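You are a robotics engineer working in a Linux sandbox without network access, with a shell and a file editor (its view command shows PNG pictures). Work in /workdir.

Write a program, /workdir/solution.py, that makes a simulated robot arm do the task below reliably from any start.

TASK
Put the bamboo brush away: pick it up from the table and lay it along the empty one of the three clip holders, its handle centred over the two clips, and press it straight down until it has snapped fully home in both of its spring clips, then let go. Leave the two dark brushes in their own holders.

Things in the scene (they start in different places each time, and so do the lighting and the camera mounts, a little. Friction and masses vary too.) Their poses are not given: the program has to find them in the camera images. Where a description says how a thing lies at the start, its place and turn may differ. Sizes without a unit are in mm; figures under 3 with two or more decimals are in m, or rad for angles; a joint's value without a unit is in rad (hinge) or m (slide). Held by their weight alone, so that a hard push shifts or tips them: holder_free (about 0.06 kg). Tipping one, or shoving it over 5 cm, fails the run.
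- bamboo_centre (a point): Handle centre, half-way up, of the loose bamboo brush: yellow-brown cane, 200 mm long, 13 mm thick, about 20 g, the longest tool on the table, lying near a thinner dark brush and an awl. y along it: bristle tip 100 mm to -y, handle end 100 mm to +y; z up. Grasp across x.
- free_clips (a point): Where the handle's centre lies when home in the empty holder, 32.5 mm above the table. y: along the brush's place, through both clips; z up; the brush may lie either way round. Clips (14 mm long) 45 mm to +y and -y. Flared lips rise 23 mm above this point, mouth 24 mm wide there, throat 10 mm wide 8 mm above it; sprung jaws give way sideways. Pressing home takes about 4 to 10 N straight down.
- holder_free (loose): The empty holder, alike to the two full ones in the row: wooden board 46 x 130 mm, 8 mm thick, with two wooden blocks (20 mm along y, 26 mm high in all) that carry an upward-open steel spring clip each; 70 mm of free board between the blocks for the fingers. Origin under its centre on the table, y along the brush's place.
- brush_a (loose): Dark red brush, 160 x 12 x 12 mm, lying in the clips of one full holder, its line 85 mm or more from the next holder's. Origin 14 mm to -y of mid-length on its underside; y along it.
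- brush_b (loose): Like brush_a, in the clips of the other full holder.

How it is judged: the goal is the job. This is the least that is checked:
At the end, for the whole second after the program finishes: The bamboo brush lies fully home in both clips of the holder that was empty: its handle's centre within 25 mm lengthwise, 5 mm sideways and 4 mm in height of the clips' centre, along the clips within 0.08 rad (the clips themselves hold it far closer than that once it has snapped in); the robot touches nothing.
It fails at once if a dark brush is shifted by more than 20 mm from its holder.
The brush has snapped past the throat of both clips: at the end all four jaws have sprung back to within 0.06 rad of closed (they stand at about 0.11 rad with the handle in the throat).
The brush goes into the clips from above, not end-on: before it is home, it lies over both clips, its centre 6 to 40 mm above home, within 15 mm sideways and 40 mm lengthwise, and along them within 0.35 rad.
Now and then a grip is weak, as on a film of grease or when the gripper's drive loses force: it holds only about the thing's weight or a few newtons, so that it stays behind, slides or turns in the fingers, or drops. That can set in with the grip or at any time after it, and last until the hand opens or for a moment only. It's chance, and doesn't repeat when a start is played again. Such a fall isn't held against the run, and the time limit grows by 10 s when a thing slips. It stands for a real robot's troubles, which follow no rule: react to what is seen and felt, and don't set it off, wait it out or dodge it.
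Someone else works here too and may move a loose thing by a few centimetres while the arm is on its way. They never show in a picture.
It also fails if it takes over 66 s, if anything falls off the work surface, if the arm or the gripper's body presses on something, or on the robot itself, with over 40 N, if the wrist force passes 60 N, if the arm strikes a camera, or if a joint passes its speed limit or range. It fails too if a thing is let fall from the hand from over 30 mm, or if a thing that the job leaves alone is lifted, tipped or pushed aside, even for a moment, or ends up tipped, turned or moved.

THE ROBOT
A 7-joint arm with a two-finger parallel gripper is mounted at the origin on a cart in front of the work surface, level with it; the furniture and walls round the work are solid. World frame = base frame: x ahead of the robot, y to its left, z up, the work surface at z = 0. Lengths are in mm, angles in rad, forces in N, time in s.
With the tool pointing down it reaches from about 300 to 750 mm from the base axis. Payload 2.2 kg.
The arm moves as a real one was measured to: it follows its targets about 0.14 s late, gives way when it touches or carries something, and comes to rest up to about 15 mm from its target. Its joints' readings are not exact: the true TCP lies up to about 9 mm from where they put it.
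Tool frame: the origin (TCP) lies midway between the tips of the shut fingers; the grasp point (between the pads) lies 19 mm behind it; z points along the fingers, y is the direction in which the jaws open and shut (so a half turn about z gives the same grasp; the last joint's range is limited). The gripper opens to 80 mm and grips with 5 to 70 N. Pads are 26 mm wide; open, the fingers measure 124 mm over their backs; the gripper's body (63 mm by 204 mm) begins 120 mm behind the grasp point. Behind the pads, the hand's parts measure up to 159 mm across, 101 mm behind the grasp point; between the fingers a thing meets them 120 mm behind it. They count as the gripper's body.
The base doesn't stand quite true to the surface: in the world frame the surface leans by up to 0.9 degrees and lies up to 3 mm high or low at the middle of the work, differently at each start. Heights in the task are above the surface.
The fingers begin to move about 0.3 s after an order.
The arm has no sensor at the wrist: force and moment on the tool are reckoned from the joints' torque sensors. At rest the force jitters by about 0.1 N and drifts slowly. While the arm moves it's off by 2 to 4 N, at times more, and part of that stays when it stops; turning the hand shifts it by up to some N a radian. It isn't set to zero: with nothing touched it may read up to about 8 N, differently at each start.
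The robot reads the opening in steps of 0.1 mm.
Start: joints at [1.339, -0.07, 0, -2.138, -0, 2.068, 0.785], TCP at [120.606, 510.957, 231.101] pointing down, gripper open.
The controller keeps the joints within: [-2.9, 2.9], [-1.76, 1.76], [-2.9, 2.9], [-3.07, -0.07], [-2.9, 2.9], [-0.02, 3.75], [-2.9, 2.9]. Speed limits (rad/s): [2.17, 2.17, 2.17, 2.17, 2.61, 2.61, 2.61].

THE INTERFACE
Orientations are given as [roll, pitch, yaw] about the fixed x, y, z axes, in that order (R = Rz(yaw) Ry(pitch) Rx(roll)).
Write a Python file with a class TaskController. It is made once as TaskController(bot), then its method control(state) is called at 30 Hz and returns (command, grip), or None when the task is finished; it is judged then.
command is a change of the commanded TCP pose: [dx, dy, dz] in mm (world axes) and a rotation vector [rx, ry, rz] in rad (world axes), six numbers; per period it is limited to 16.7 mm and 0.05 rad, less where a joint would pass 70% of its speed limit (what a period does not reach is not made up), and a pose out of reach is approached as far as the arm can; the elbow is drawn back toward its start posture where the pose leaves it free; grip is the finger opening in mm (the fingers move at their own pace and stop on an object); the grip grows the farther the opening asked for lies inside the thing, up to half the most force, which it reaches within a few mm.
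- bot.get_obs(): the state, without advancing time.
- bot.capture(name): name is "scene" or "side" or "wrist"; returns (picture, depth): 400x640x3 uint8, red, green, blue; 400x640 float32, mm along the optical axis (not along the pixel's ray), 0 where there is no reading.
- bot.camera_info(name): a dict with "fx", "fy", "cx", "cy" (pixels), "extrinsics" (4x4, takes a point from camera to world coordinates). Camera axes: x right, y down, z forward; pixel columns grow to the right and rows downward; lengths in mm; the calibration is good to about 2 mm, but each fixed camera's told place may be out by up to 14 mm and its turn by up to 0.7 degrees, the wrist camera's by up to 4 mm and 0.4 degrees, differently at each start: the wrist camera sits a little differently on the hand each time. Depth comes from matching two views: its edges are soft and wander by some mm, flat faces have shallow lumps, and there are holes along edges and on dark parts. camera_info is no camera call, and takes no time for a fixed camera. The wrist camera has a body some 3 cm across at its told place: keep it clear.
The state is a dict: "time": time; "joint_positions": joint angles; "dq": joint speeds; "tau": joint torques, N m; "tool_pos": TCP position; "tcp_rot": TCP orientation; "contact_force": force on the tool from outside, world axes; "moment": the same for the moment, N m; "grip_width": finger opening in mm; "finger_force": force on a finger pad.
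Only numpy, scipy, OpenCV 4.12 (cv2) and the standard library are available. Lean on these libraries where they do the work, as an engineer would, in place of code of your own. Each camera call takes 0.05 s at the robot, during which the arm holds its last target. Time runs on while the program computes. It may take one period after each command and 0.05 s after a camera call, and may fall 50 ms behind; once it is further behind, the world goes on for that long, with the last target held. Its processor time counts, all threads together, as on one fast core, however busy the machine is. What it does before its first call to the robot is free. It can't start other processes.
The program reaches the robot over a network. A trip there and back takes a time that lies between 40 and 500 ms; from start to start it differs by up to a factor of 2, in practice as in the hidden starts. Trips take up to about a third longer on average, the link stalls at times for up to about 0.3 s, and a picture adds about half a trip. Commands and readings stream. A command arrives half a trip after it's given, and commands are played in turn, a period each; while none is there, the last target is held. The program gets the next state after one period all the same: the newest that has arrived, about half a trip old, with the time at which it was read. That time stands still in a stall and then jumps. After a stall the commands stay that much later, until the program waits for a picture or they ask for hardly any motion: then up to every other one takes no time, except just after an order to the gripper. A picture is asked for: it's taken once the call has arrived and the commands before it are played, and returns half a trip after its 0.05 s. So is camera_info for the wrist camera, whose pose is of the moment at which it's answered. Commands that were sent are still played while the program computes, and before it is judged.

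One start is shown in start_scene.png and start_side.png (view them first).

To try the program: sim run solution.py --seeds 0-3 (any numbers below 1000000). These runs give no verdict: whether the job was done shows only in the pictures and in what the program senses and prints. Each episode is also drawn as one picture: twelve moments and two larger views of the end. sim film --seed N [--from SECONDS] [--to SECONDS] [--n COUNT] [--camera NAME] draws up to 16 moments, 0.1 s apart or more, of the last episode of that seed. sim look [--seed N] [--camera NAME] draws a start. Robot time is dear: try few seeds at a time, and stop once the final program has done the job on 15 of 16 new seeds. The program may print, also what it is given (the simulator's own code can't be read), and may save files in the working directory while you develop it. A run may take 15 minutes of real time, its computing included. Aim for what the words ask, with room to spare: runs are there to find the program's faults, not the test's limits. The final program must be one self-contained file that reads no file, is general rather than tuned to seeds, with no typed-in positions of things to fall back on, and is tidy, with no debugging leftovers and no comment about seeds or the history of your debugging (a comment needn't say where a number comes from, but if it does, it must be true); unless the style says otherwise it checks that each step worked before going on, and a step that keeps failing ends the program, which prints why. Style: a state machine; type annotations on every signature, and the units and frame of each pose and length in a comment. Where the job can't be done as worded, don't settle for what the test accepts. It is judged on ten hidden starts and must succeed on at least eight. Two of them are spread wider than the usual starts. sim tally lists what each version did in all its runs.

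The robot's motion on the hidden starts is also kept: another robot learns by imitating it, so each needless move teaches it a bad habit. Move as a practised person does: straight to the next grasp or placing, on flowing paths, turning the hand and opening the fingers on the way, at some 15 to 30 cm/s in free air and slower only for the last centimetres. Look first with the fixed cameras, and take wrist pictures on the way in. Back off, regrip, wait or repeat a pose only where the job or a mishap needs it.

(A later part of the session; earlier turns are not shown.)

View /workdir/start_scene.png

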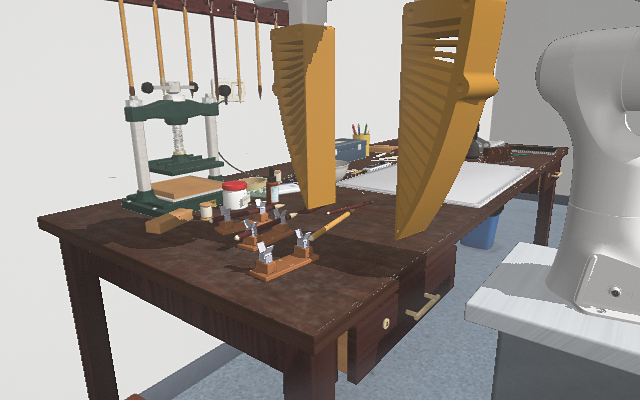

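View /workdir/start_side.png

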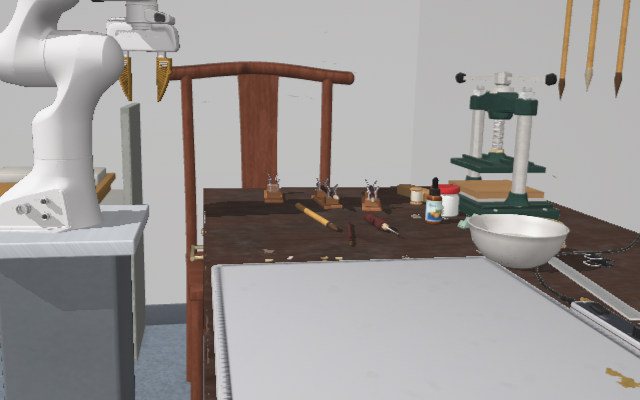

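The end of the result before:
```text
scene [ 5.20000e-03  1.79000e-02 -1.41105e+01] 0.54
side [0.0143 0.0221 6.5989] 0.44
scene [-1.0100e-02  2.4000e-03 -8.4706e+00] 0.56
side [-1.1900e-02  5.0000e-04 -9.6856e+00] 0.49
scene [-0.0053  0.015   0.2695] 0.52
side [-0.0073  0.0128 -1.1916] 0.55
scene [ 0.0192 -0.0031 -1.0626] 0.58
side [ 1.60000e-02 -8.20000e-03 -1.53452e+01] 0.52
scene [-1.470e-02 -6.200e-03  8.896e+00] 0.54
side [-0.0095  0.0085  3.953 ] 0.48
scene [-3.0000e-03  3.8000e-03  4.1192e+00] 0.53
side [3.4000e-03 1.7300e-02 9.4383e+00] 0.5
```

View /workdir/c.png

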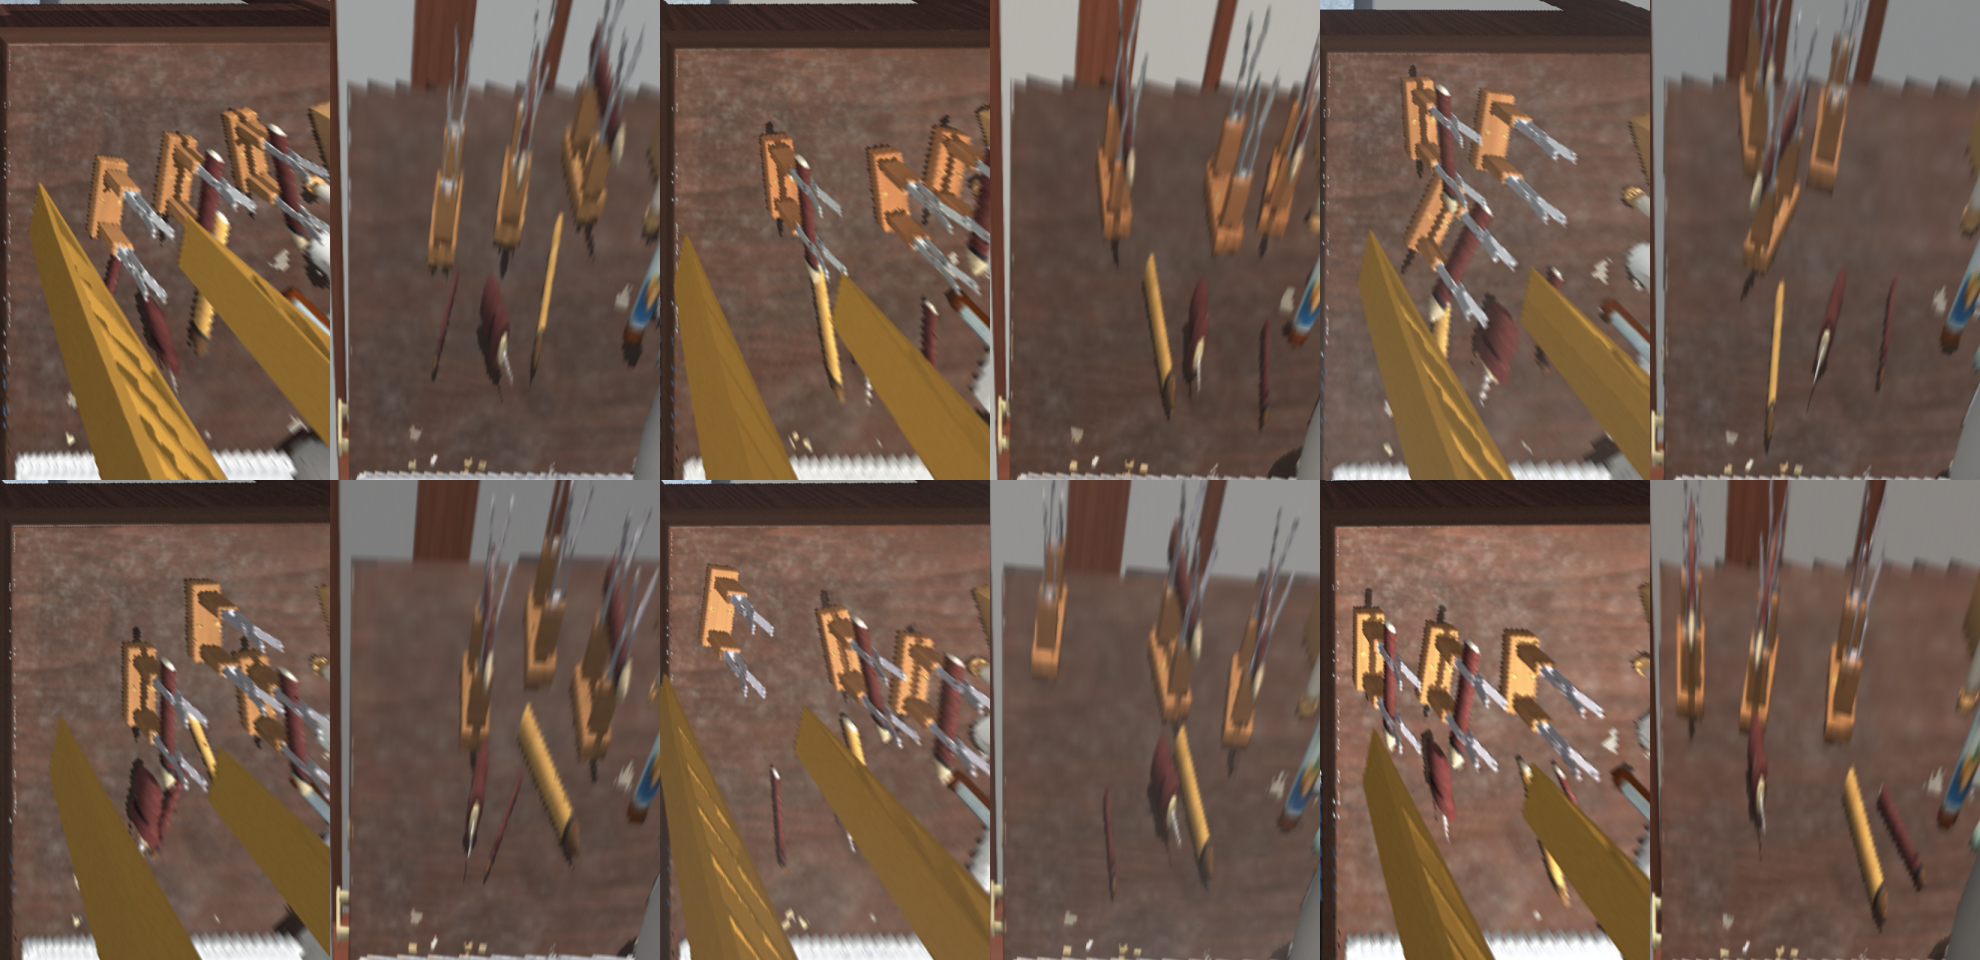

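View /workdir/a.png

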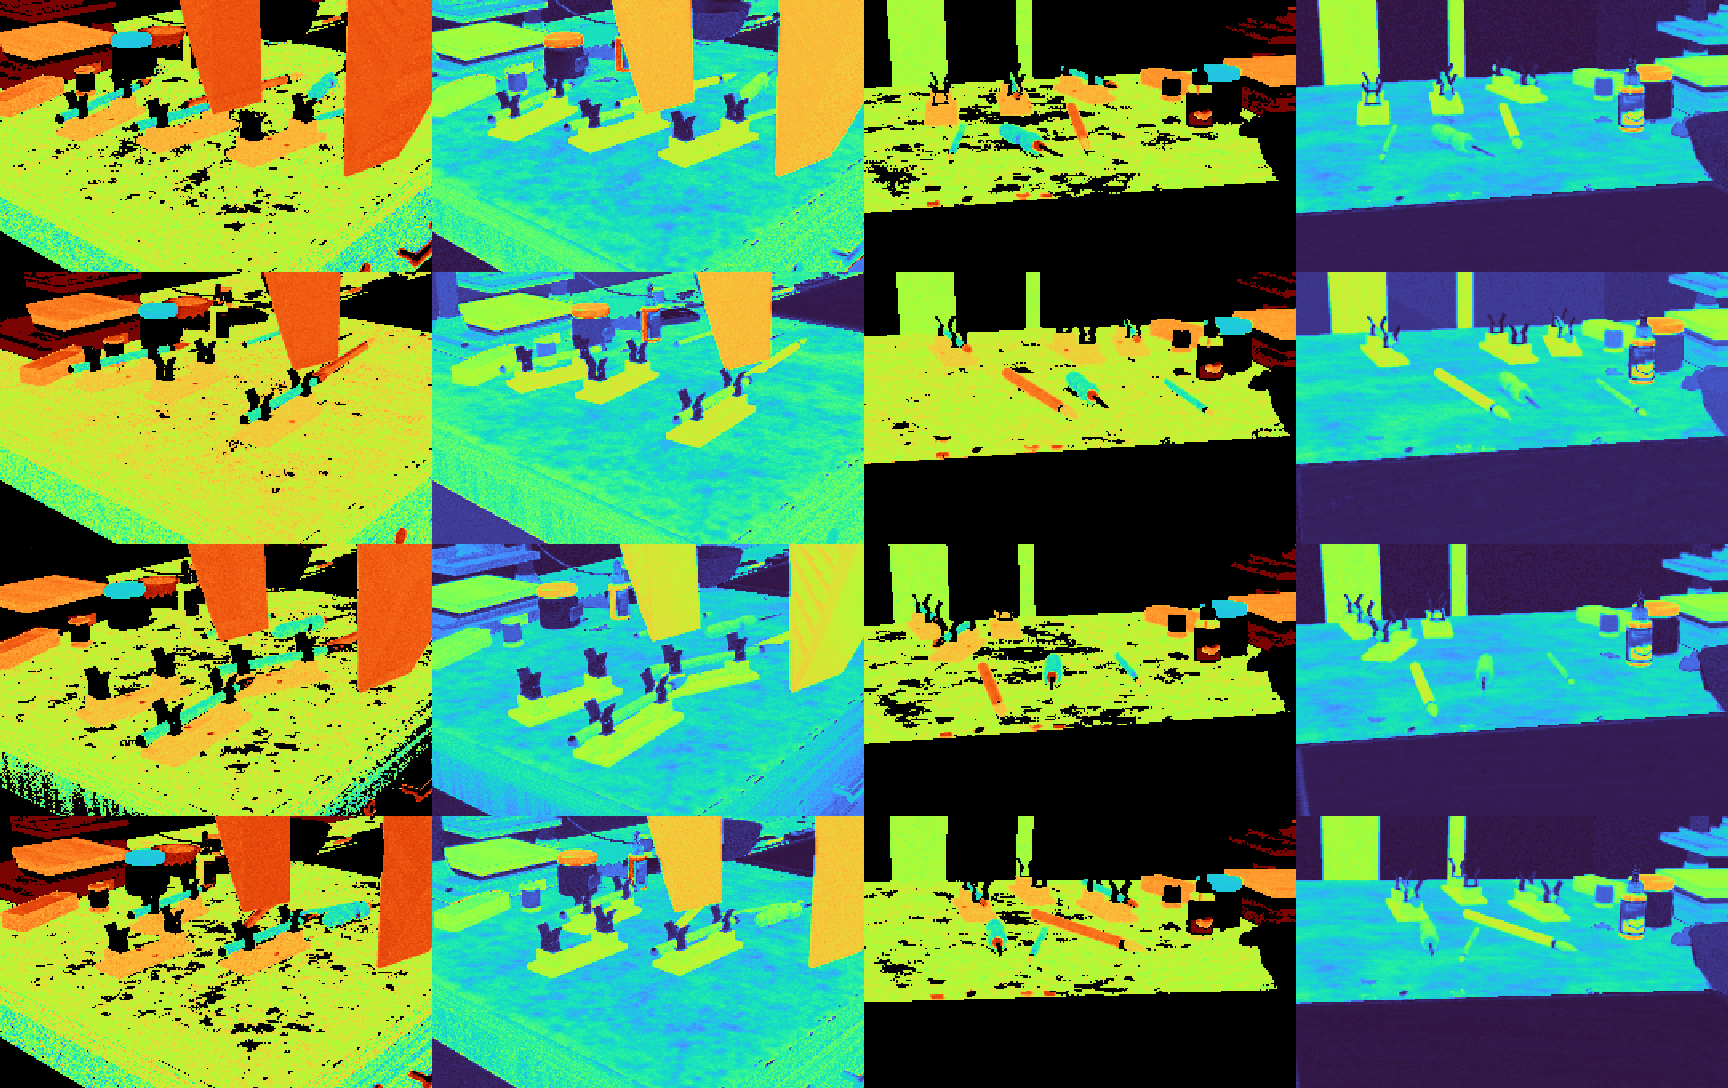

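```bash
cd /workdir; cat > exp1.py <<'E'
import numpy as np, pickle
from scipy.spatial.transform import Rotation as Ro
class TaskController:
    def __init__(s,bot):
        s.bot=bot;s.g=s.run();s.log=[];s.pics=[];s.grip=80.;s.p=None
    def control(s,st):
        s.st=st
        if s.p is None: s.p=st['tool_pos'].copy();s.yaw=st['tcp_rot'][2]
        s.log.append((st,s.p.copy(),s.yaw,s.grip))
        try: c=next(s.g)
        except StopIteration:
            pickle.dump((s.log,s.pics),open('/workdir/d/e1.pk','wb'));return None
        return c,s.grip
    def move(s,p,yaw,T,lin=False):
        p0=s.p.copy();y0=s.yaw;n=int(T*30);p=np.array(p,float)
        for i in range(1,n+1):
            t=i/n;a=t if lin else t**3*(10-15*t+6*t*t)
            q=p0+a*(p-p0);y=y0+a*(yaw-y0);c=np.r_[q-s.p,0,0,y-s.yaw];s.p=q;s.yaw=y;yield c
    def wait(s,T):
        for i in range(int(T*30)): yield np.zeros(6)
    def pic(s,n='wrist'):
        t0=s.bot.get_obs();im=s.bot.capture(n);t1=s.bot.get_obs();ci=s.bot.camera_info(n);t2=s.bot.get_obs()
        s.pics.append((n,im,ci,t0,t1,t2));print(t0['time'],t1['time'],t2['time'],t1['tool_pos']-s.p)
    def run(s):
        s.pic()
        yield from s.move([600,-20,110],1.45,3.2);s.pic();yield from s.wait(1);s.pic();s.pic('scene')
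        s.grip=40
        yield from s.move([600,-20,50],1.45,.8);yield from s.wait(1);s.pic()
        s.grip=13
        yield from s.move([433,38,90],1.5,1.5);yield from s.wait(1);s.pic()
        yield from s.move([433,108,70],1.5,1);yield from s.wait(1);s.pic()
        for d in [1,1,1,1,-1,-1,-1,-1,-1]:
            yield from s.move(s.p+[d,0,0],1.5,.1);yield from s.wait(.5)
        s.grip=0
        yield from s.move([340,0,70],1.5,1);yield from s.move([340,0,25],1.5,.7);yield from s.wait(1);s.pic()
        f0=s.st['contact_force'][2]
        for i in range(150):
            yield from s.move(s.p+[0,0,-.33],1.5,.034,True)
            if s.st['contact_force'][2]-f0>12:break
        yield from s.wait(1);s.pic()
        yield from s.move([340,0,60],1.5,1.5);yield from s.wait(1)
E
sim run exp1.py --seeds 0; cat > v3.py <<'E'
import pickle,numpy as np,cv2
log,pics=pickle.load(open('d/e1.pk','rb'))
ims=[p[1][0] for p in pics]
cv2.imwrite('a.png',np.vstack([np.hstack(ims[i:i+3]) for i in (0,3,6)])[...,::-1])
np.set_printoptions(precision=2,suppress=True,linewidth=200)
for i,(st,p,y,g) in enumerate(log):
    if i%5==0: print(i,round(st['time'],2),p,st['tool_pos']-p,(1000*np.r_[st['tcp_rot'][0]%(2*np.pi)-np.pi,st['tcp_rot'][1],st['tcp_rot'][2]-y]).round(),st['contact_force'],g,st['grip_width'],round(st['finger_force'],1))
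E
python3 v3.py; python3 -c "import matplotlib"
```

View /workdir/a.png

```text
seed 0: ran (32.55 s)
  peaks (forces smoothed over 0.04 s; joint_speed as a share of its limit): {'wrist_N': 16.13, 'joint_speed': 0.39}
  printed:
    0.0 0.2833 0.5083 [0.00113172 0.00495897 0.00184029]
    3.7083 4.1083 4.3417 [-4.10734436  0.04041176 -1.81271572]
    5.3417 5.7333 5.9583 [-2.22384903  3.27392821 -5.16677793]
    5.9583 6.3583 6.3583 [-2.0382867   3.52359372 -5.11769947]
    8.1583 8.55 8.775 [-1.75330237  2.67988253 -5.84643079]
    11.275 11.675 11.9 [ 2.88857498  1.43610084 -4.75119156]
    13.9 14.2917 14.525 [-4.80516503 -2.16401227  0.30804365]
    22.6167 23.025 23.25 [-3.93815109  2.49590059  0.04805613]
    27.875 28.2833 28.5083 [-2.59857451  0.71875297 14.02960167]
seed 0 drawn, picture: /workdir/pics/film_7_0.png
1 run
0 0.0 [121.28 510.98 231.03] [0. 0. 0.] [0. 0. 0.] [ 1.59  1.   -1.54] 80.0 80.497 0.0
5 0.68 [121.9  510.29 230.88] [-0.62  0.69  0.16] [ 0.  0. -0.] [ 1.48  0.6  -1.58] 80.0 80.497 0.0
10 0.84 [125.88 505.88 229.87] [-4.6   5.1   1.16] [ 0.  0. -1.] [ 1.54  0.71 -1.61] 80.0 80.497 0.0
15 1.02 [135.53 495.18 227.43] [-13.87  15.71   3.59] [ 0.  0. -4.] [ 1.89  0.95 -1.74] 80.0 80.497 0.0
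20 1.18 [152.17 476.72 223.23] [-27.89  32.31   6.5 ] [  1.   3. -13.] [ 0.98  2.37 -1.69] 80.0 79.992 0.0
25 1.34 [176.24 450.02 217.14] [-44.9   52.83   7.93] [  2.  12. -20.] [-0.13  1.11 -1.3 ] 80.0 79.992 0.0
30 1.51 [207.45 415.4  209.25] [-60.19  74.21   9.21] [  5.  19. -25.] [ 0.6   2.5  -2.43] 80.0 79.992 0.0
35 1.68 [244.9  373.86 199.78] [-73.32  92.4   12.72] [  9.  22. -30.] [-0.87  2.79 -2.23] 80.0 79.992 0.0
40 1.85 [287.21 326.93 189.08] [-81.36 103.97  16.57] [  9.  22. -34.] [ 0.97  1.42 -2.33] 80.0 79.992 0.0
45 2.02 [332.66 276.52 177.59] [-88.03 112.08  19.57] [  9.  22. -37.] [-0.79  2.93 -2.34] 80.0 79.992 0.0
50 2.18 [379.32 224.77 165.79] [-91.88 115.17  21.16] [ 10.  20. -39.] [ 0.4   1.84 -1.42] 80.0 79.992 0.0
55 2.35 [425.17 173.92 154.2 ] [-93.14 113.66  21.74] [ 11.  15. -39.] [ 1.27  0.8  -4.32] 80.0 79.992 0.0
60 2.51 [468.25 126.13 143.31] [-96.38 110.58  25.1 ] [ 12.   1. -39.] [ 0.15  0.63 -1.66] 80.0 79.992 0.0
65 2.67 [506.8   83.38 133.56] [-95.97 100.2   25.94] [  7. -15. -33.] [ 0.06  2.6  -1.77] 80.0 79.992 0.0
70 2.84 [539.35  47.27 125.33] [-90.64  85.91  24.07] [ -0. -17. -27.] [-0.76  0.72 -3.08] 80.0 79.992 0.0
75 3.01 [564.89  18.94 118.88] [-78.99  72.18  21.89] [ -1. -18. -23.] [-1.42  1.27 -2.88] 80.0 79.992 0.0
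80 3.18 [583.01  -1.15 114.3 ] [-60.97  53.7   17.51] [ -4. -12. -19.] [-0.26  0.6  -1.74] 80.0 79.992 0.0
85 3.35 [593.98 -13.32 111.52] [-42.43  34.38  11.85] [-11.  -1. -16.] [-0.25  0.15 -1.99] 80.0 79.992 0.0
90 3.52 [598.94 -18.82 110.27] [-26.41  17.55   5.75] [-13.   9. -12.] [-0.41  1.87 -2.78] 80.0 79.992 0.0
95 3.67 [599.99 -19.99 110.  ] [-14.84   5.69   1.36] [-10.  15.  -9.] [-0.94  2.54 -2.2 ] 80.0 79.992 0.0
100 4.47 [600. -20. 110.] [-3.88  0.87 -1.8 ] [-7.  8. -7.] [-0.36  2.22 -3.14] 80.0 79.992 0.0
105 4.64 [600. -20. 110.] [-3.88  0.93 -1.82] [-7.  8. -7.] [-0.65  1.76 -3.11] 80.0 79.992 0.0
110 4.81 [600. -20. 110.] [-3.69  2.14 -2.33] [-7.  4. -7.] [-0.86  1.69 -2.71] 80.0 79.992 0.0
115 4.97 [600. -20. 110.] [-3.37  3.24 -3.04] [-5. -1. -7.] [-1.18  1.59 -3.32] 80.0 79.992 0.0
120 5.13 [600. -20. 110.] [-3.01  3.71 -3.65] [-4. -5. -6.] [-0.88  0.92 -2.36] 80.0 79.992 0.0
125 5.3 [600. -20. 110.] [-2.74  3.6  -4.18] [-3. -6. -2.] [-0.73  0.95 -1.99] 80.0 79.992 0.0
130 6.48 [600.   -20.   107.87] [-2.04  3.53 -2.99] [-1. -8.  8.] [-0.24  1.52 -2.71] 40 79.992 0.0
135 6.66 [600.   -20.    93.49] [-2.05  3.52 11.38] [-1. -8.  8.] [-0.14  1.73 -2.64] 40 79.992 0.0
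140 6.83 [600.  -20.   70.8] [-2.27  3.92 33.56] [-0. -9. 10.] [-0.91  2.09 -2.82] 40 79.992 0.0
145 6.98 [600.   -20.    53.87] [-2.34  4.26 45.66] [  2. -11.  10.] [-1.62  2.09 -1.49] 40 73.831 0.0
150 7.16 [600. -20.  50.] [-1.17  2.96 29.95] [ 2. -6. 10.] [ 0.43  0.93 -0.54] 40 56.86300000000001 0.0
155 7.32 [600. -20.  50.] [-1.66  2.01  8.05] [ 6. -1. 11.] [-0.31  0.49 -2.61] 40 42.117000000000004 0.0
160 7.49 [600. -20.  50.] [-2.18  2.17 -3.6 ] [10. -0. 11.] [ 0.92  1.7  -2.56] 40 40.097 0.0
165 7.65 [600. -20.  50.] [-1.85  2.7  -4.23] [ 9. -4. 11.] [ 1.82  2.52 -2.22] 40 39.996 0.0
170 7.82 [600. -20.  50.] [-1.75  2.61 -4.58] [ 9. -5. 12.] [ 1.84  2.77 -2.47] 40 39.996 0.0
175 7.98 [600. -20.  50.] [-1.74  2.61 -4.95] [ 9. -5. 12.] [ 1.77  2.57 -2.11] 40 39.996 0.0
180 8.16 [600. -20.  50.] [-1.76  2.68 -5.3 ] [ 9. -5. 12.] [ 1.98  2.89 -2.01] 40 39.996 0.0
185 8.94 [598.07 -19.33  50.46] [ 0.19  2.14 -6.35] [ 9. -6. 11.] [ 0.76  2.22 -1.24] 13 39.996 0.0
190 9.12 [587.24 -15.57  53.06] [11.02 -1.62 -8.97] [ 9. -5.  8.] [ 0.6   1.88 -1.18] 13 39.996 0.0
195 9.28 [564.95  -7.83  58.4 ] [ 33.22  -9.05 -14.46] [10. -4.  2.] [ 0.24  1.94 -0.01] 13 39.996 0.0
200 9.45 [533.75   3.01  65.87] [ 61.59 -17.61 -21.87] [11. -3. -5.] [ 0.17  0.98 -2.22] 13 29.997 0.0
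205 9.62 [499.25  14.99  74.13] [ 81.28 -23.35 -27.92] [ 13.  -3. -11.] [ 1.72  0.54 -2.88] 13 14.947999999999999 0.0
210 9.78 [468.05  25.83  81.6 ] [ 85.62 -24.49 -28.64] [ 17.  -4. -13.] [ 0.22  0.12 -2.41] 13 13.029 0.0
215 9.94 [445.76  33.57  86.94] [ 75.76 -21.37 -24.66] [ 20.  -6. -11.] [ 0.45  1.08 -2.75] 13 13.029 0.0
220 10.12 [434.93  37.33  89.54] [ 50.6  -12.8  -17.08] [23. -7. -4.] [ 1.16  2.24 -3.64] 13 13.029 0.0
225 10.28 [433.  38.  90.] [ 24.99  -4.45 -10.19] [23. -8.  3.] [-0.29  1.02 -2.23] 13 13.029 0.0
230 10.44 [433.  38.  90.] [ 9.3  -0.49 -6.03] [21. -9.  7.] [-1.06  2.62 -2.69] 13 13.029 0.0
235 10.62 [433.  38.  90.] [ 3.37  0.19 -4.54] [ 19. -10.   8.] [-0.59  1.7  -1.35] 13 13.029 0.0
240 10.78 [433.  38.  90.] [ 2.91  0.16 -4.78] [ 18. -10.   8.] [-0.01  1.45 -1.08] 13 13.029 0.0
245 10.95 [433.  38.  90.] [ 2.96  0.29 -4.76] [ 18. -10.   8.] [ 0.03  1.65 -1.37] 13 13.029 0.0
250 11.11 [433.  38.  90.] [ 2.95  0.56 -4.76] [ 18. -10.   9.] [-0.42  1.18 -2.03] 13 13.029 0.0
255 11.28 [433.  38.  90.] [ 2.93  0.86 -4.75] [ 18. -10.   9.] [-1.4   0.97 -2.63] 13 13.029 0.0
260 12.07 [433.    40.48  89.29] [ 2.88 -1.02 -4.04] [ 18. -10.  10.] [-0.87  1.32 -2.71] 13 13.029 0.0
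265 12.23 [433.    52.69  85.8 ] [  2.89 -13.21  -0.55] [ 18. -10.  10.] [-0.94  1.4  -2.59] 13 13.029 0.0
270 12.41 [433.  73.  80.] [  2.92 -31.91   5.22] [ 17. -10.  10.] [-1.74  1.05 -2.96] 13 13.029 0.0
275 12.57 [433.    93.31  74.2 ] [  2.37 -44.11  10.41] [14. -8.  8.] [-0.07  1.59 -1.69] 13 13.029 0.0
280 12.73 [433.   105.52  70.71] [  0.81 -39.85  12.61] [ 8. -7.  8.] [-1.39  1.19 -1.45] 13 13.029 0.0
285 12.9 [433. 108.  70.] [ -1.22 -20.74   9.26] [ 5. -5. 10.] [-1.08  0.76 -2.28] 13 13.029 0.0
290 13.07 [433. 108.  70.] [-3.92 -5.39  3.26] [ 6. -5. 12.] [ 0.37  2.76 -0.93] 13 13.029 0.0
295 13.24 [433. 108.  70.] [-4.9  -2.04  0.45] [ 7. -4. 12.] [-1.2   0.64 -2.3 ] 13 13.029 0.0
300 13.4 [433. 108.  70.] [-4.87 -2.02  0.3 ] [ 7. -4. 12.] [-2.07  0.34 -2.04] 13 13.029 0.0
305 13.57 [433. 108.  70.] [-4.85 -2.03  0.3 ] [ 7. -4. 12.] [-2.14  0.47 -2.06] 13 13.029 0.0
310 13.73 [433. 108.  70.] [-4.84 -2.02  0.3 ] [ 7. -4. 12.] [-1.9   0.27 -2.13] 13 13.029 0.0
315 13.9 [433. 108.  70.] [-4.84 -2.06  0.3 ] [ 7. -4. 12.] [-2.16  0.77 -1.97] 13 13.029 0.0
320 14.69 [434. 108.  70.] [-5.81 -2.14  0.3 ] [ 7. -5. 11.] [-2.44  0.81 -2.02] 13 13.029 0.0
325 14.86 [434. 108.  70.] [-5.78 -2.16  0.31] [ 7. -5. 11.] [-2.47  0.73 -1.95] 13 13.029 0.0
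330 15.03 [434. 108.  70.] [-5.62 -2.29  0.35] [ 7. -5. 11.] [-2.18  0.97 -2.14] 13 13.029 0.0
335 15.19 [434.79 108.    70.  ] [-6.39 -2.31  0.36] [ 7. -5. 11.] [-2.36  0.77 -1.75] 13 13.029 0.0
340 15.35 [435. 108.  70.] [-6.61 -2.27  0.36] [ 7. -5. 11.] [-2.3   0.53 -1.86] 13 13.029 0.0
345 15.52 [435. 108.  70.] [-6.49 -2.28  0.4 ] [ 7. -5. 11.] [-2.75  0.24 -1.92] 13 13.029 0.0
350 15.69 [435. 108.  70.] [-6.27 -2.36  0.53] [ 6. -5. 10.] [-1.1   0.65 -2.3 ] 13 13.029 0.0
355 15.86 [436. 108.  70.] [-7.24 -2.34  0.56] [ 6. -5. 10.] [-1.27  0.81 -2.25] 13 13.029 0.0
360 16.02 [436. 108.  70.] [-7.22 -2.31  0.57] [ 6. -5. 10.] [-1.16  0.97 -2.3 ] 13 13.029 0.0
365 16.19 [436. 108.  70.] [-6.62 -2.29  0.88] [ 5. -6. 10.] [-0.8   1.15 -2.64] 13 13.029 0.0
370 16.36 [436.21 108.    70.  ] [-6.5  -2.28  0.96] [ 5. -6. 10.] [-1.97  1.32 -1.62] 13 13.029 0.0
375 16.52 [437. 108.  70.] [-7.3  -2.26  0.9 ] [ 5. -6. 10.] [-1.49  1.39 -2.01] 13 13.029 0.0
380 16.69 [437. 108.  70.] [-7.12 -2.22  0.93] [ 5. -6. 10.] [-1.96  1.6  -2.3 ] 13 13.029 0.0
385 16.85 [437. 108.  70.] [-6.44 -2.19  0.99] [ 5. -6. 10.] [-1.33  1.85 -2.57] 13 13.029 0.0
390 17.02 [436. 108.  70.] [-5.24 -2.17  0.87] [ 5. -6.  9.] [-0.86  0.84 -2.64] 13 13.029 0.0
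395 17.19 [436. 108.  70.] [-5.25 -2.13  0.81] [ 5. -6. 10.] [-0.85  1.13 -2.28] 13 13.029 0.0
400 17.35 [436. 108.  70.] [-5.27 -2.01  0.82] [ 5. -6. 10.] [-0.76  0.7  -2.35] 13 13.029 0.0
405 17.52 [436. 108.  70.] [-5.31 -1.9   0.81] [ 5. -6. 10.] [-1.1  -0.3  -2.75] 13 13.029 0.0
410 17.69 [435. 108.  70.] [-4.3  -1.89  0.82] [ 5. -6. 10.] [-1.22 -0.22 -3.03] 13 13.029 0.0
415 17.85 [435. 108.  70.] [-4.3  -1.89  0.82] [ 5. -6. 10.] [-1.35  0.07 -3.08] 13 13.029 0.0
420 18.02 [435. 108.  70.] [-4.34 -1.74  0.82] [ 5. -6. 10.] [-0.69 -0.05 -2.61] 13 13.029 0.0
425 18.19 [434.21 108.    70.  ] [-3.57 -1.67  0.81] [ 5. -6. 10.] [-0.49  0.16 -2.5 ] 13 13.029 0.0
430 18.36 [434. 108.  70.] [-3.35 -1.68  0.82] [ 5. -7. 10.] [-0.44 -0.07 -2.57] 13 13.029 0.0
435 18.52 [434. 108.  70.] [-3.37 -1.62  0.81] [ 5. -7. 11.] [-0.23 -0.16 -1.98] 13 13.029 0.0
440 18.69 [434. 108.  70.] [-3.4  -1.48  0.81] [ 5. -7. 11.] [-0.54  0.26 -2.33] 13 13.029 0.0
445 18.86 [433. 108.  70.] [-2.4  -1.46  0.82] [ 5. -7. 11.] [-0.58  0.19 -2.44] 13 13.029 0.0
450 19.02 [433. 108.  70.] [-2.41 -1.47  0.82] [ 5. -7. 11.] [-0.29 -0.05 -2.55] 13 13.029 0.0
455 19.19 [433. 108.  70.] [-2.44 -1.32  0.82] [ 5. -7. 11.] [-0.6   0.54 -2.64] 13 13.029 0.0
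460 19.35 [432.79 108.    70.  ] [-2.26 -1.22  0.82] [ 5. -7. 11.] [-0.57  0.58 -2.81] 13 13.029 0.0
465 19.52 [432. 108.  70.] [-1.46 -1.23  0.82] [ 5. -7. 11.] [-0.45  0.64 -2.72] 13 13.029 0.0
470 19.69 [432. 108.  70.] [-1.48 -1.2   0.81] [ 5. -7. 11.] [-0.33  0.69 -2.33] 13 13.029 0.0
475 19.85 [432. 108.  70.] [-1.51 -1.02  0.82] [ 5. -7. 11.] [-0.44  0.73 -2.46] 13 13.029 0.0
480 20.02 [431.21 107.08  70.  ] [-0.74 -0.05  0.82] [ 5. -7. 11.] [-0.38  0.89 -2.27] 0 13.029 0.0
485 20.18 [420.79  94.84  70.  ] [ 9.69 12.17  0.82] [ 5. -7. 11.] [-0.37  1.02 -2.23] 0 13.029 0.0
490 20.35 [397.36  67.34  70.  ] [33.19 39.24  0.8 ] [ 5. -7. 10.] [-0.56  0.55 -2.06] 0 13.029 0.0
495 20.52 [369.2   34.28  70.  ] [57.2  66.13 -2.66] [13. -5. -2.] [ 0.12  2.78 -1.52] 0 9.594999999999999 0.0
500 20.68 [347.98   9.37  70.  ] [62.57 70.79 -9.35] [ 26.   1. -10.] [ 0.18  2.68 -3.33] 0 0.505 0.0
505 20.85 [340.25   0.29  70.  ] [ 44.84  45.84 -10.8 ] [ 33.   4. -12.] [ 0.02  2.03 -2.  ] 0 0.505 0.0
510 21.02 [340.     0.    68.95] [19.15 14.58 -6.87] [ 31.   2. -16.] [-0.87  1.18 -2.08] 0 0.505 0.0
515 21.19 [340.     0.    57.17] [5.15 3.51 7.68] [ 23.  -3. -16.] [-0.79  1.59 -1.05] 0 0.505 0.0
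520 21.36 [340.     0.    37.83] [ 1.7   3.65 27.7 ] [ 18.  -5. -15.] [-0.68  2.85 -0.4 ] 0 0.505 0.0
525 21.52 [340.     0.    26.05] [ 1.85  4.17 36.15] [  6.  -7. -15.] [ 0.22  2.49 -2.68] 0 0.505 0.0
530 21.68 [340.   0.  25.] [ 0.7   4.31 24.61] [ -7.  -8. -13.] [-0.35  1.32 -1.36] 0 0.505 0.0
535 21.86 [340.   0.  25.] [-1.56  3.24  8.23] [ -2.  -3. -12.] [-0.8   0.05 -2.34] 0 0.505 0.0
540 22.02 [340.   0.  25.] [-3.81  2.54  0.57] [  6.  -0. -11.] [-1.05  1.86 -2.14] 0 0.505 0.0
545 22.19 [340.   0.  25.] [-3.97  2.49  0.04] [  6.  -0. -11.] [-0.57  2.08 -1.86] 0 0.505 0.0
550 22.35 [340.   0.  25.] [-3.94  2.5   0.05] [  6.  -0. -11.] [-0.74  2.28 -1.86] 0 0.505 0.0
555 22.52 [340.   0.  25.] [-3.94  2.49  0.05] [  6.  -0. -11.] [-0.68  2.3  -1.83] 0 0.505 0.0
560 23.32 [340.     0.    24.34] [-3.93  2.49  0.71] [  6.  -0. -11.] [-0.65  2.32 -1.85] 0 0.505 0.0
565 23.48 [340.     0.    22.69] [-3.93  2.49  2.36] [  6.  -0. -11.] [-0.69  2.31 -1.83] 0 0.505 0.0
570 23.64 [340.     0.    21.04] [-3.68  2.51  4.08] [  5.  -0. -11.] [-0.96  1.1  -2.03] 0 0.505 0.0
575 23.82 [340.     0.    19.39] [-3.    2.53  5.88] [  3.  -0. -11.] [-0.92  1.11 -2.28] 0 0.505 0.0
580 23.98 [340.     0.    17.74] [-2.55  2.49  6.96] [  2.  -0. -10.] [-1.51  1.64 -3.38] 0 0.505 0.0
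585 24.15 [340.     0.    16.09] [-2.49  2.35  6.96] [  2.   0. -10.] [ 0.48  1.62 -2.82] 0 0.505 0.0
590 24.32 [340.     0.    14.44] [-2.56  2.19  6.77] [  2.   1. -10.] [ 0.06  0.28 -1.75] 0 0.505 0.0
595 24.48 [340.     0.    12.79] [-2.6   2.04  6.77] [ 2.  1. -9.] [-1.02  0.61 -1.37] 0 0.505 0.0
600 24.65 [340.     0.    11.14] [-2.61  1.89  6.7 ] [ 2.  2. -9.] [-1.51  2.46 -0.65] 0 0.505 0.0
605 24.82 [340.     0.     9.49] [-2.61  1.74  6.74] [ 2.  2. -8.] [-1.8   2.84 -1.49] 0 0.505 0.0
610 24.98 [340.     0.     7.84] [-2.63  1.61  6.84] [ 2.  2. -8.] [-1.24  1.69 -1.98] 0 0.505 0.0
615 25.14 [340.     0.     6.19] [-2.67  1.46  6.84] [ 2.  3. -7.] [-0.42  1.77 -2.49] 0 0.505 0.0
620 25.31 [340.     0.     4.54] [-2.72  1.31  6.84] [ 2.  3. -7.] [-1.05  2.24 -2.08] 0 0.505 0.0
625 25.48 [340.     0.     2.89] [-2.77  1.15  6.77] [ 2.  4. -6.] [-0.28  1.46 -1.06] 0 0.505 0.0
630 25.64 [340.     0.     1.24] [-2.84  1.    6.85] [ 2.  4. -6.] [-0.38  1.51 -0.93] 0 0.505 0.0
635 25.82 [340.     0.    -0.41] [-2.92  0.85  6.78] [ 1.  5. -5.] [-0.98  1.5  -0.09] 0 0.505 0.0
640 25.98 [340.     0.    -2.06] [-2.99  0.69  6.79] [ 1.  5. -5.] [-0.35  1.09  0.57] 0 0.505 0.0
645 26.15 [340.     0.    -3.71] [-2.92  0.59  7.29] [ 1.  6. -4.] [-1.88  1.72  4.66] 0 0.505 2.4
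650 26.32 [340.     0.    -5.36] [-2.87  0.6   8.95] [ 1.  5. -4.] [-2.26  1.28  4.15] 0 0.505 2.4
655 26.48 [340.     0.    -7.01] [-2.82  0.61 10.5 ] [ 1.  5. -4.] [-3.32  0.62  5.81] 0 0.505 3.2
660 26.64 [340.     0.    -8.66] [-2.76  0.64 12.05] [ 0.  4. -4.] [-4.37  0.18  7.31] 0 0.505 4.2
665 26.81 [340.     0.   -10.31] [-2.7   0.65 13.59] [ 0.  3. -4.] [-4.95 -0.36  9.39] 0 0.505 5.2
670 26.92 [340.     0.   -10.97] [-2.67  0.67 14.18] [ 0.  3. -4.] [-5.82 -0.82 10.52] 0 0.505 5.9
675 27.15 [340.     0.   -10.97] [-2.62  0.7  14.07] [ 0.  2. -4.] [-6.14 -0.91 12.46] 0 0.505 7.0
680 27.31 [340.     0.   -10.97] [-2.61  0.71 14.07] [ 0.  2. -4.] [-6.19 -0.91 12.36] 0 0.505 7.0
685 27.48 [340.     0.   -10.97] [-2.6   0.71 14.03] [ 0.  1. -4.] [-6.41 -0.88 13.56] 0 0.505 7.4
690 27.64 [340.     0.   -10.97] [-2.59  0.72 14.03] [ 0.  1. -4.] [-6.43 -0.89 13.47] 0 0.505 7.5
695 27.82 [340.     0.   -10.97] [-2.61  0.72 14.03] [ 0.  1. -4.] [-6.47 -0.95 13.5 ] 0 0.505 7.5
700 28.61 [340.     0.   -10.78] [-2.6   0.72 13.84] [ 0.  1. -4.] [-6.51 -0.92 13.49] 0 0.505 7.5
705 28.78 [340.     0.    -7.97] [-2.6   0.72 11.03] [ 0.  1. -4.] [-6.45 -0.83 13.54] 0 0.505 7.5
710 28.95 [340.     0.    -0.42] [-2.6   0.71  3.48] [ 0.  1. -4.] [-6.44 -0.86 13.54] 0 0.505 7.5
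715 29.12 [340.     0.    11.56] [-2.59  0.72 -8.5 ] [ 0.  1. -4.] [-6.46 -0.89 13.51] 0 0.505 7.5
720 29.28 [340.     0.    25.99] [ -2.7    0.74 -22.73] [ 1.  1. -4.] [-4.37 -0.88  8.52] 0 0.505 5.4
725 29.44 [340.     0.    40.14] [ -2.65   0.76 -35.54] [ 4.  1. -4.] [-0.33  0.95 -2.8 ] 0 0.505 0.0
730 29.62 [340.     0.    51.35] [ -1.65   1.14 -39.24] [13.  1. -5.] [ 0.54  1.3  -4.6 ] 0 0.505 0.0
735 29.77 [340.     0.    57.91] [  0.08   2.26 -32.36] [15. -3. -4.] [-2.12  2.76 -3.18] 0 0.505 0.0
740 29.94 [340.     0.    59.94] [  0.81   3.6  -20.25] [11. -7. -4.] [-0.56  0.81 -2.26] 0 0.505 0.0
745 30.11 [340.   0.  60.] [  1.15   4.48 -10.7 ] [  8. -11.  -3.] [-0.84  1.07 -1.94] 0 0.505 0.0
750 30.15 [340.   0.  60.] [ 1.22  4.6  -9.22] [  7. -11.  -3.] [ 0.12  2.48 -1.36] 0 0.505 0.0
755 30.45 [340.   0.  60.] [ 1.34  4.83 -6.54] [  6. -12.  -3.] [ 0.43  1.85 -2.32] 0 0.505 0.0
760 30.61 [340.   0.  60.] [ 1.31  4.83 -6.55] [  6. -12.  -3.] [ 0.64  1.72 -2.28] 0 0.505 0.0
765 30.77 [340.   0.  60.] [ 1.31  4.9  -6.55] [  6. -12.  -3.] [ 0.43  1.87 -1.88] 0 0.505 0.0
770 30.95 [340.   0.  60.] [ 1.31  4.98 -6.55] [  6. -12.  -2.] [ 0.22  1.69 -1.49] 0 0.505 0.0
Traceback (most recent call last):
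  File "<string>", line 1, in <module>
    import matplotlib
ModuleNotFoundError: No module named 'matplotlib'
```

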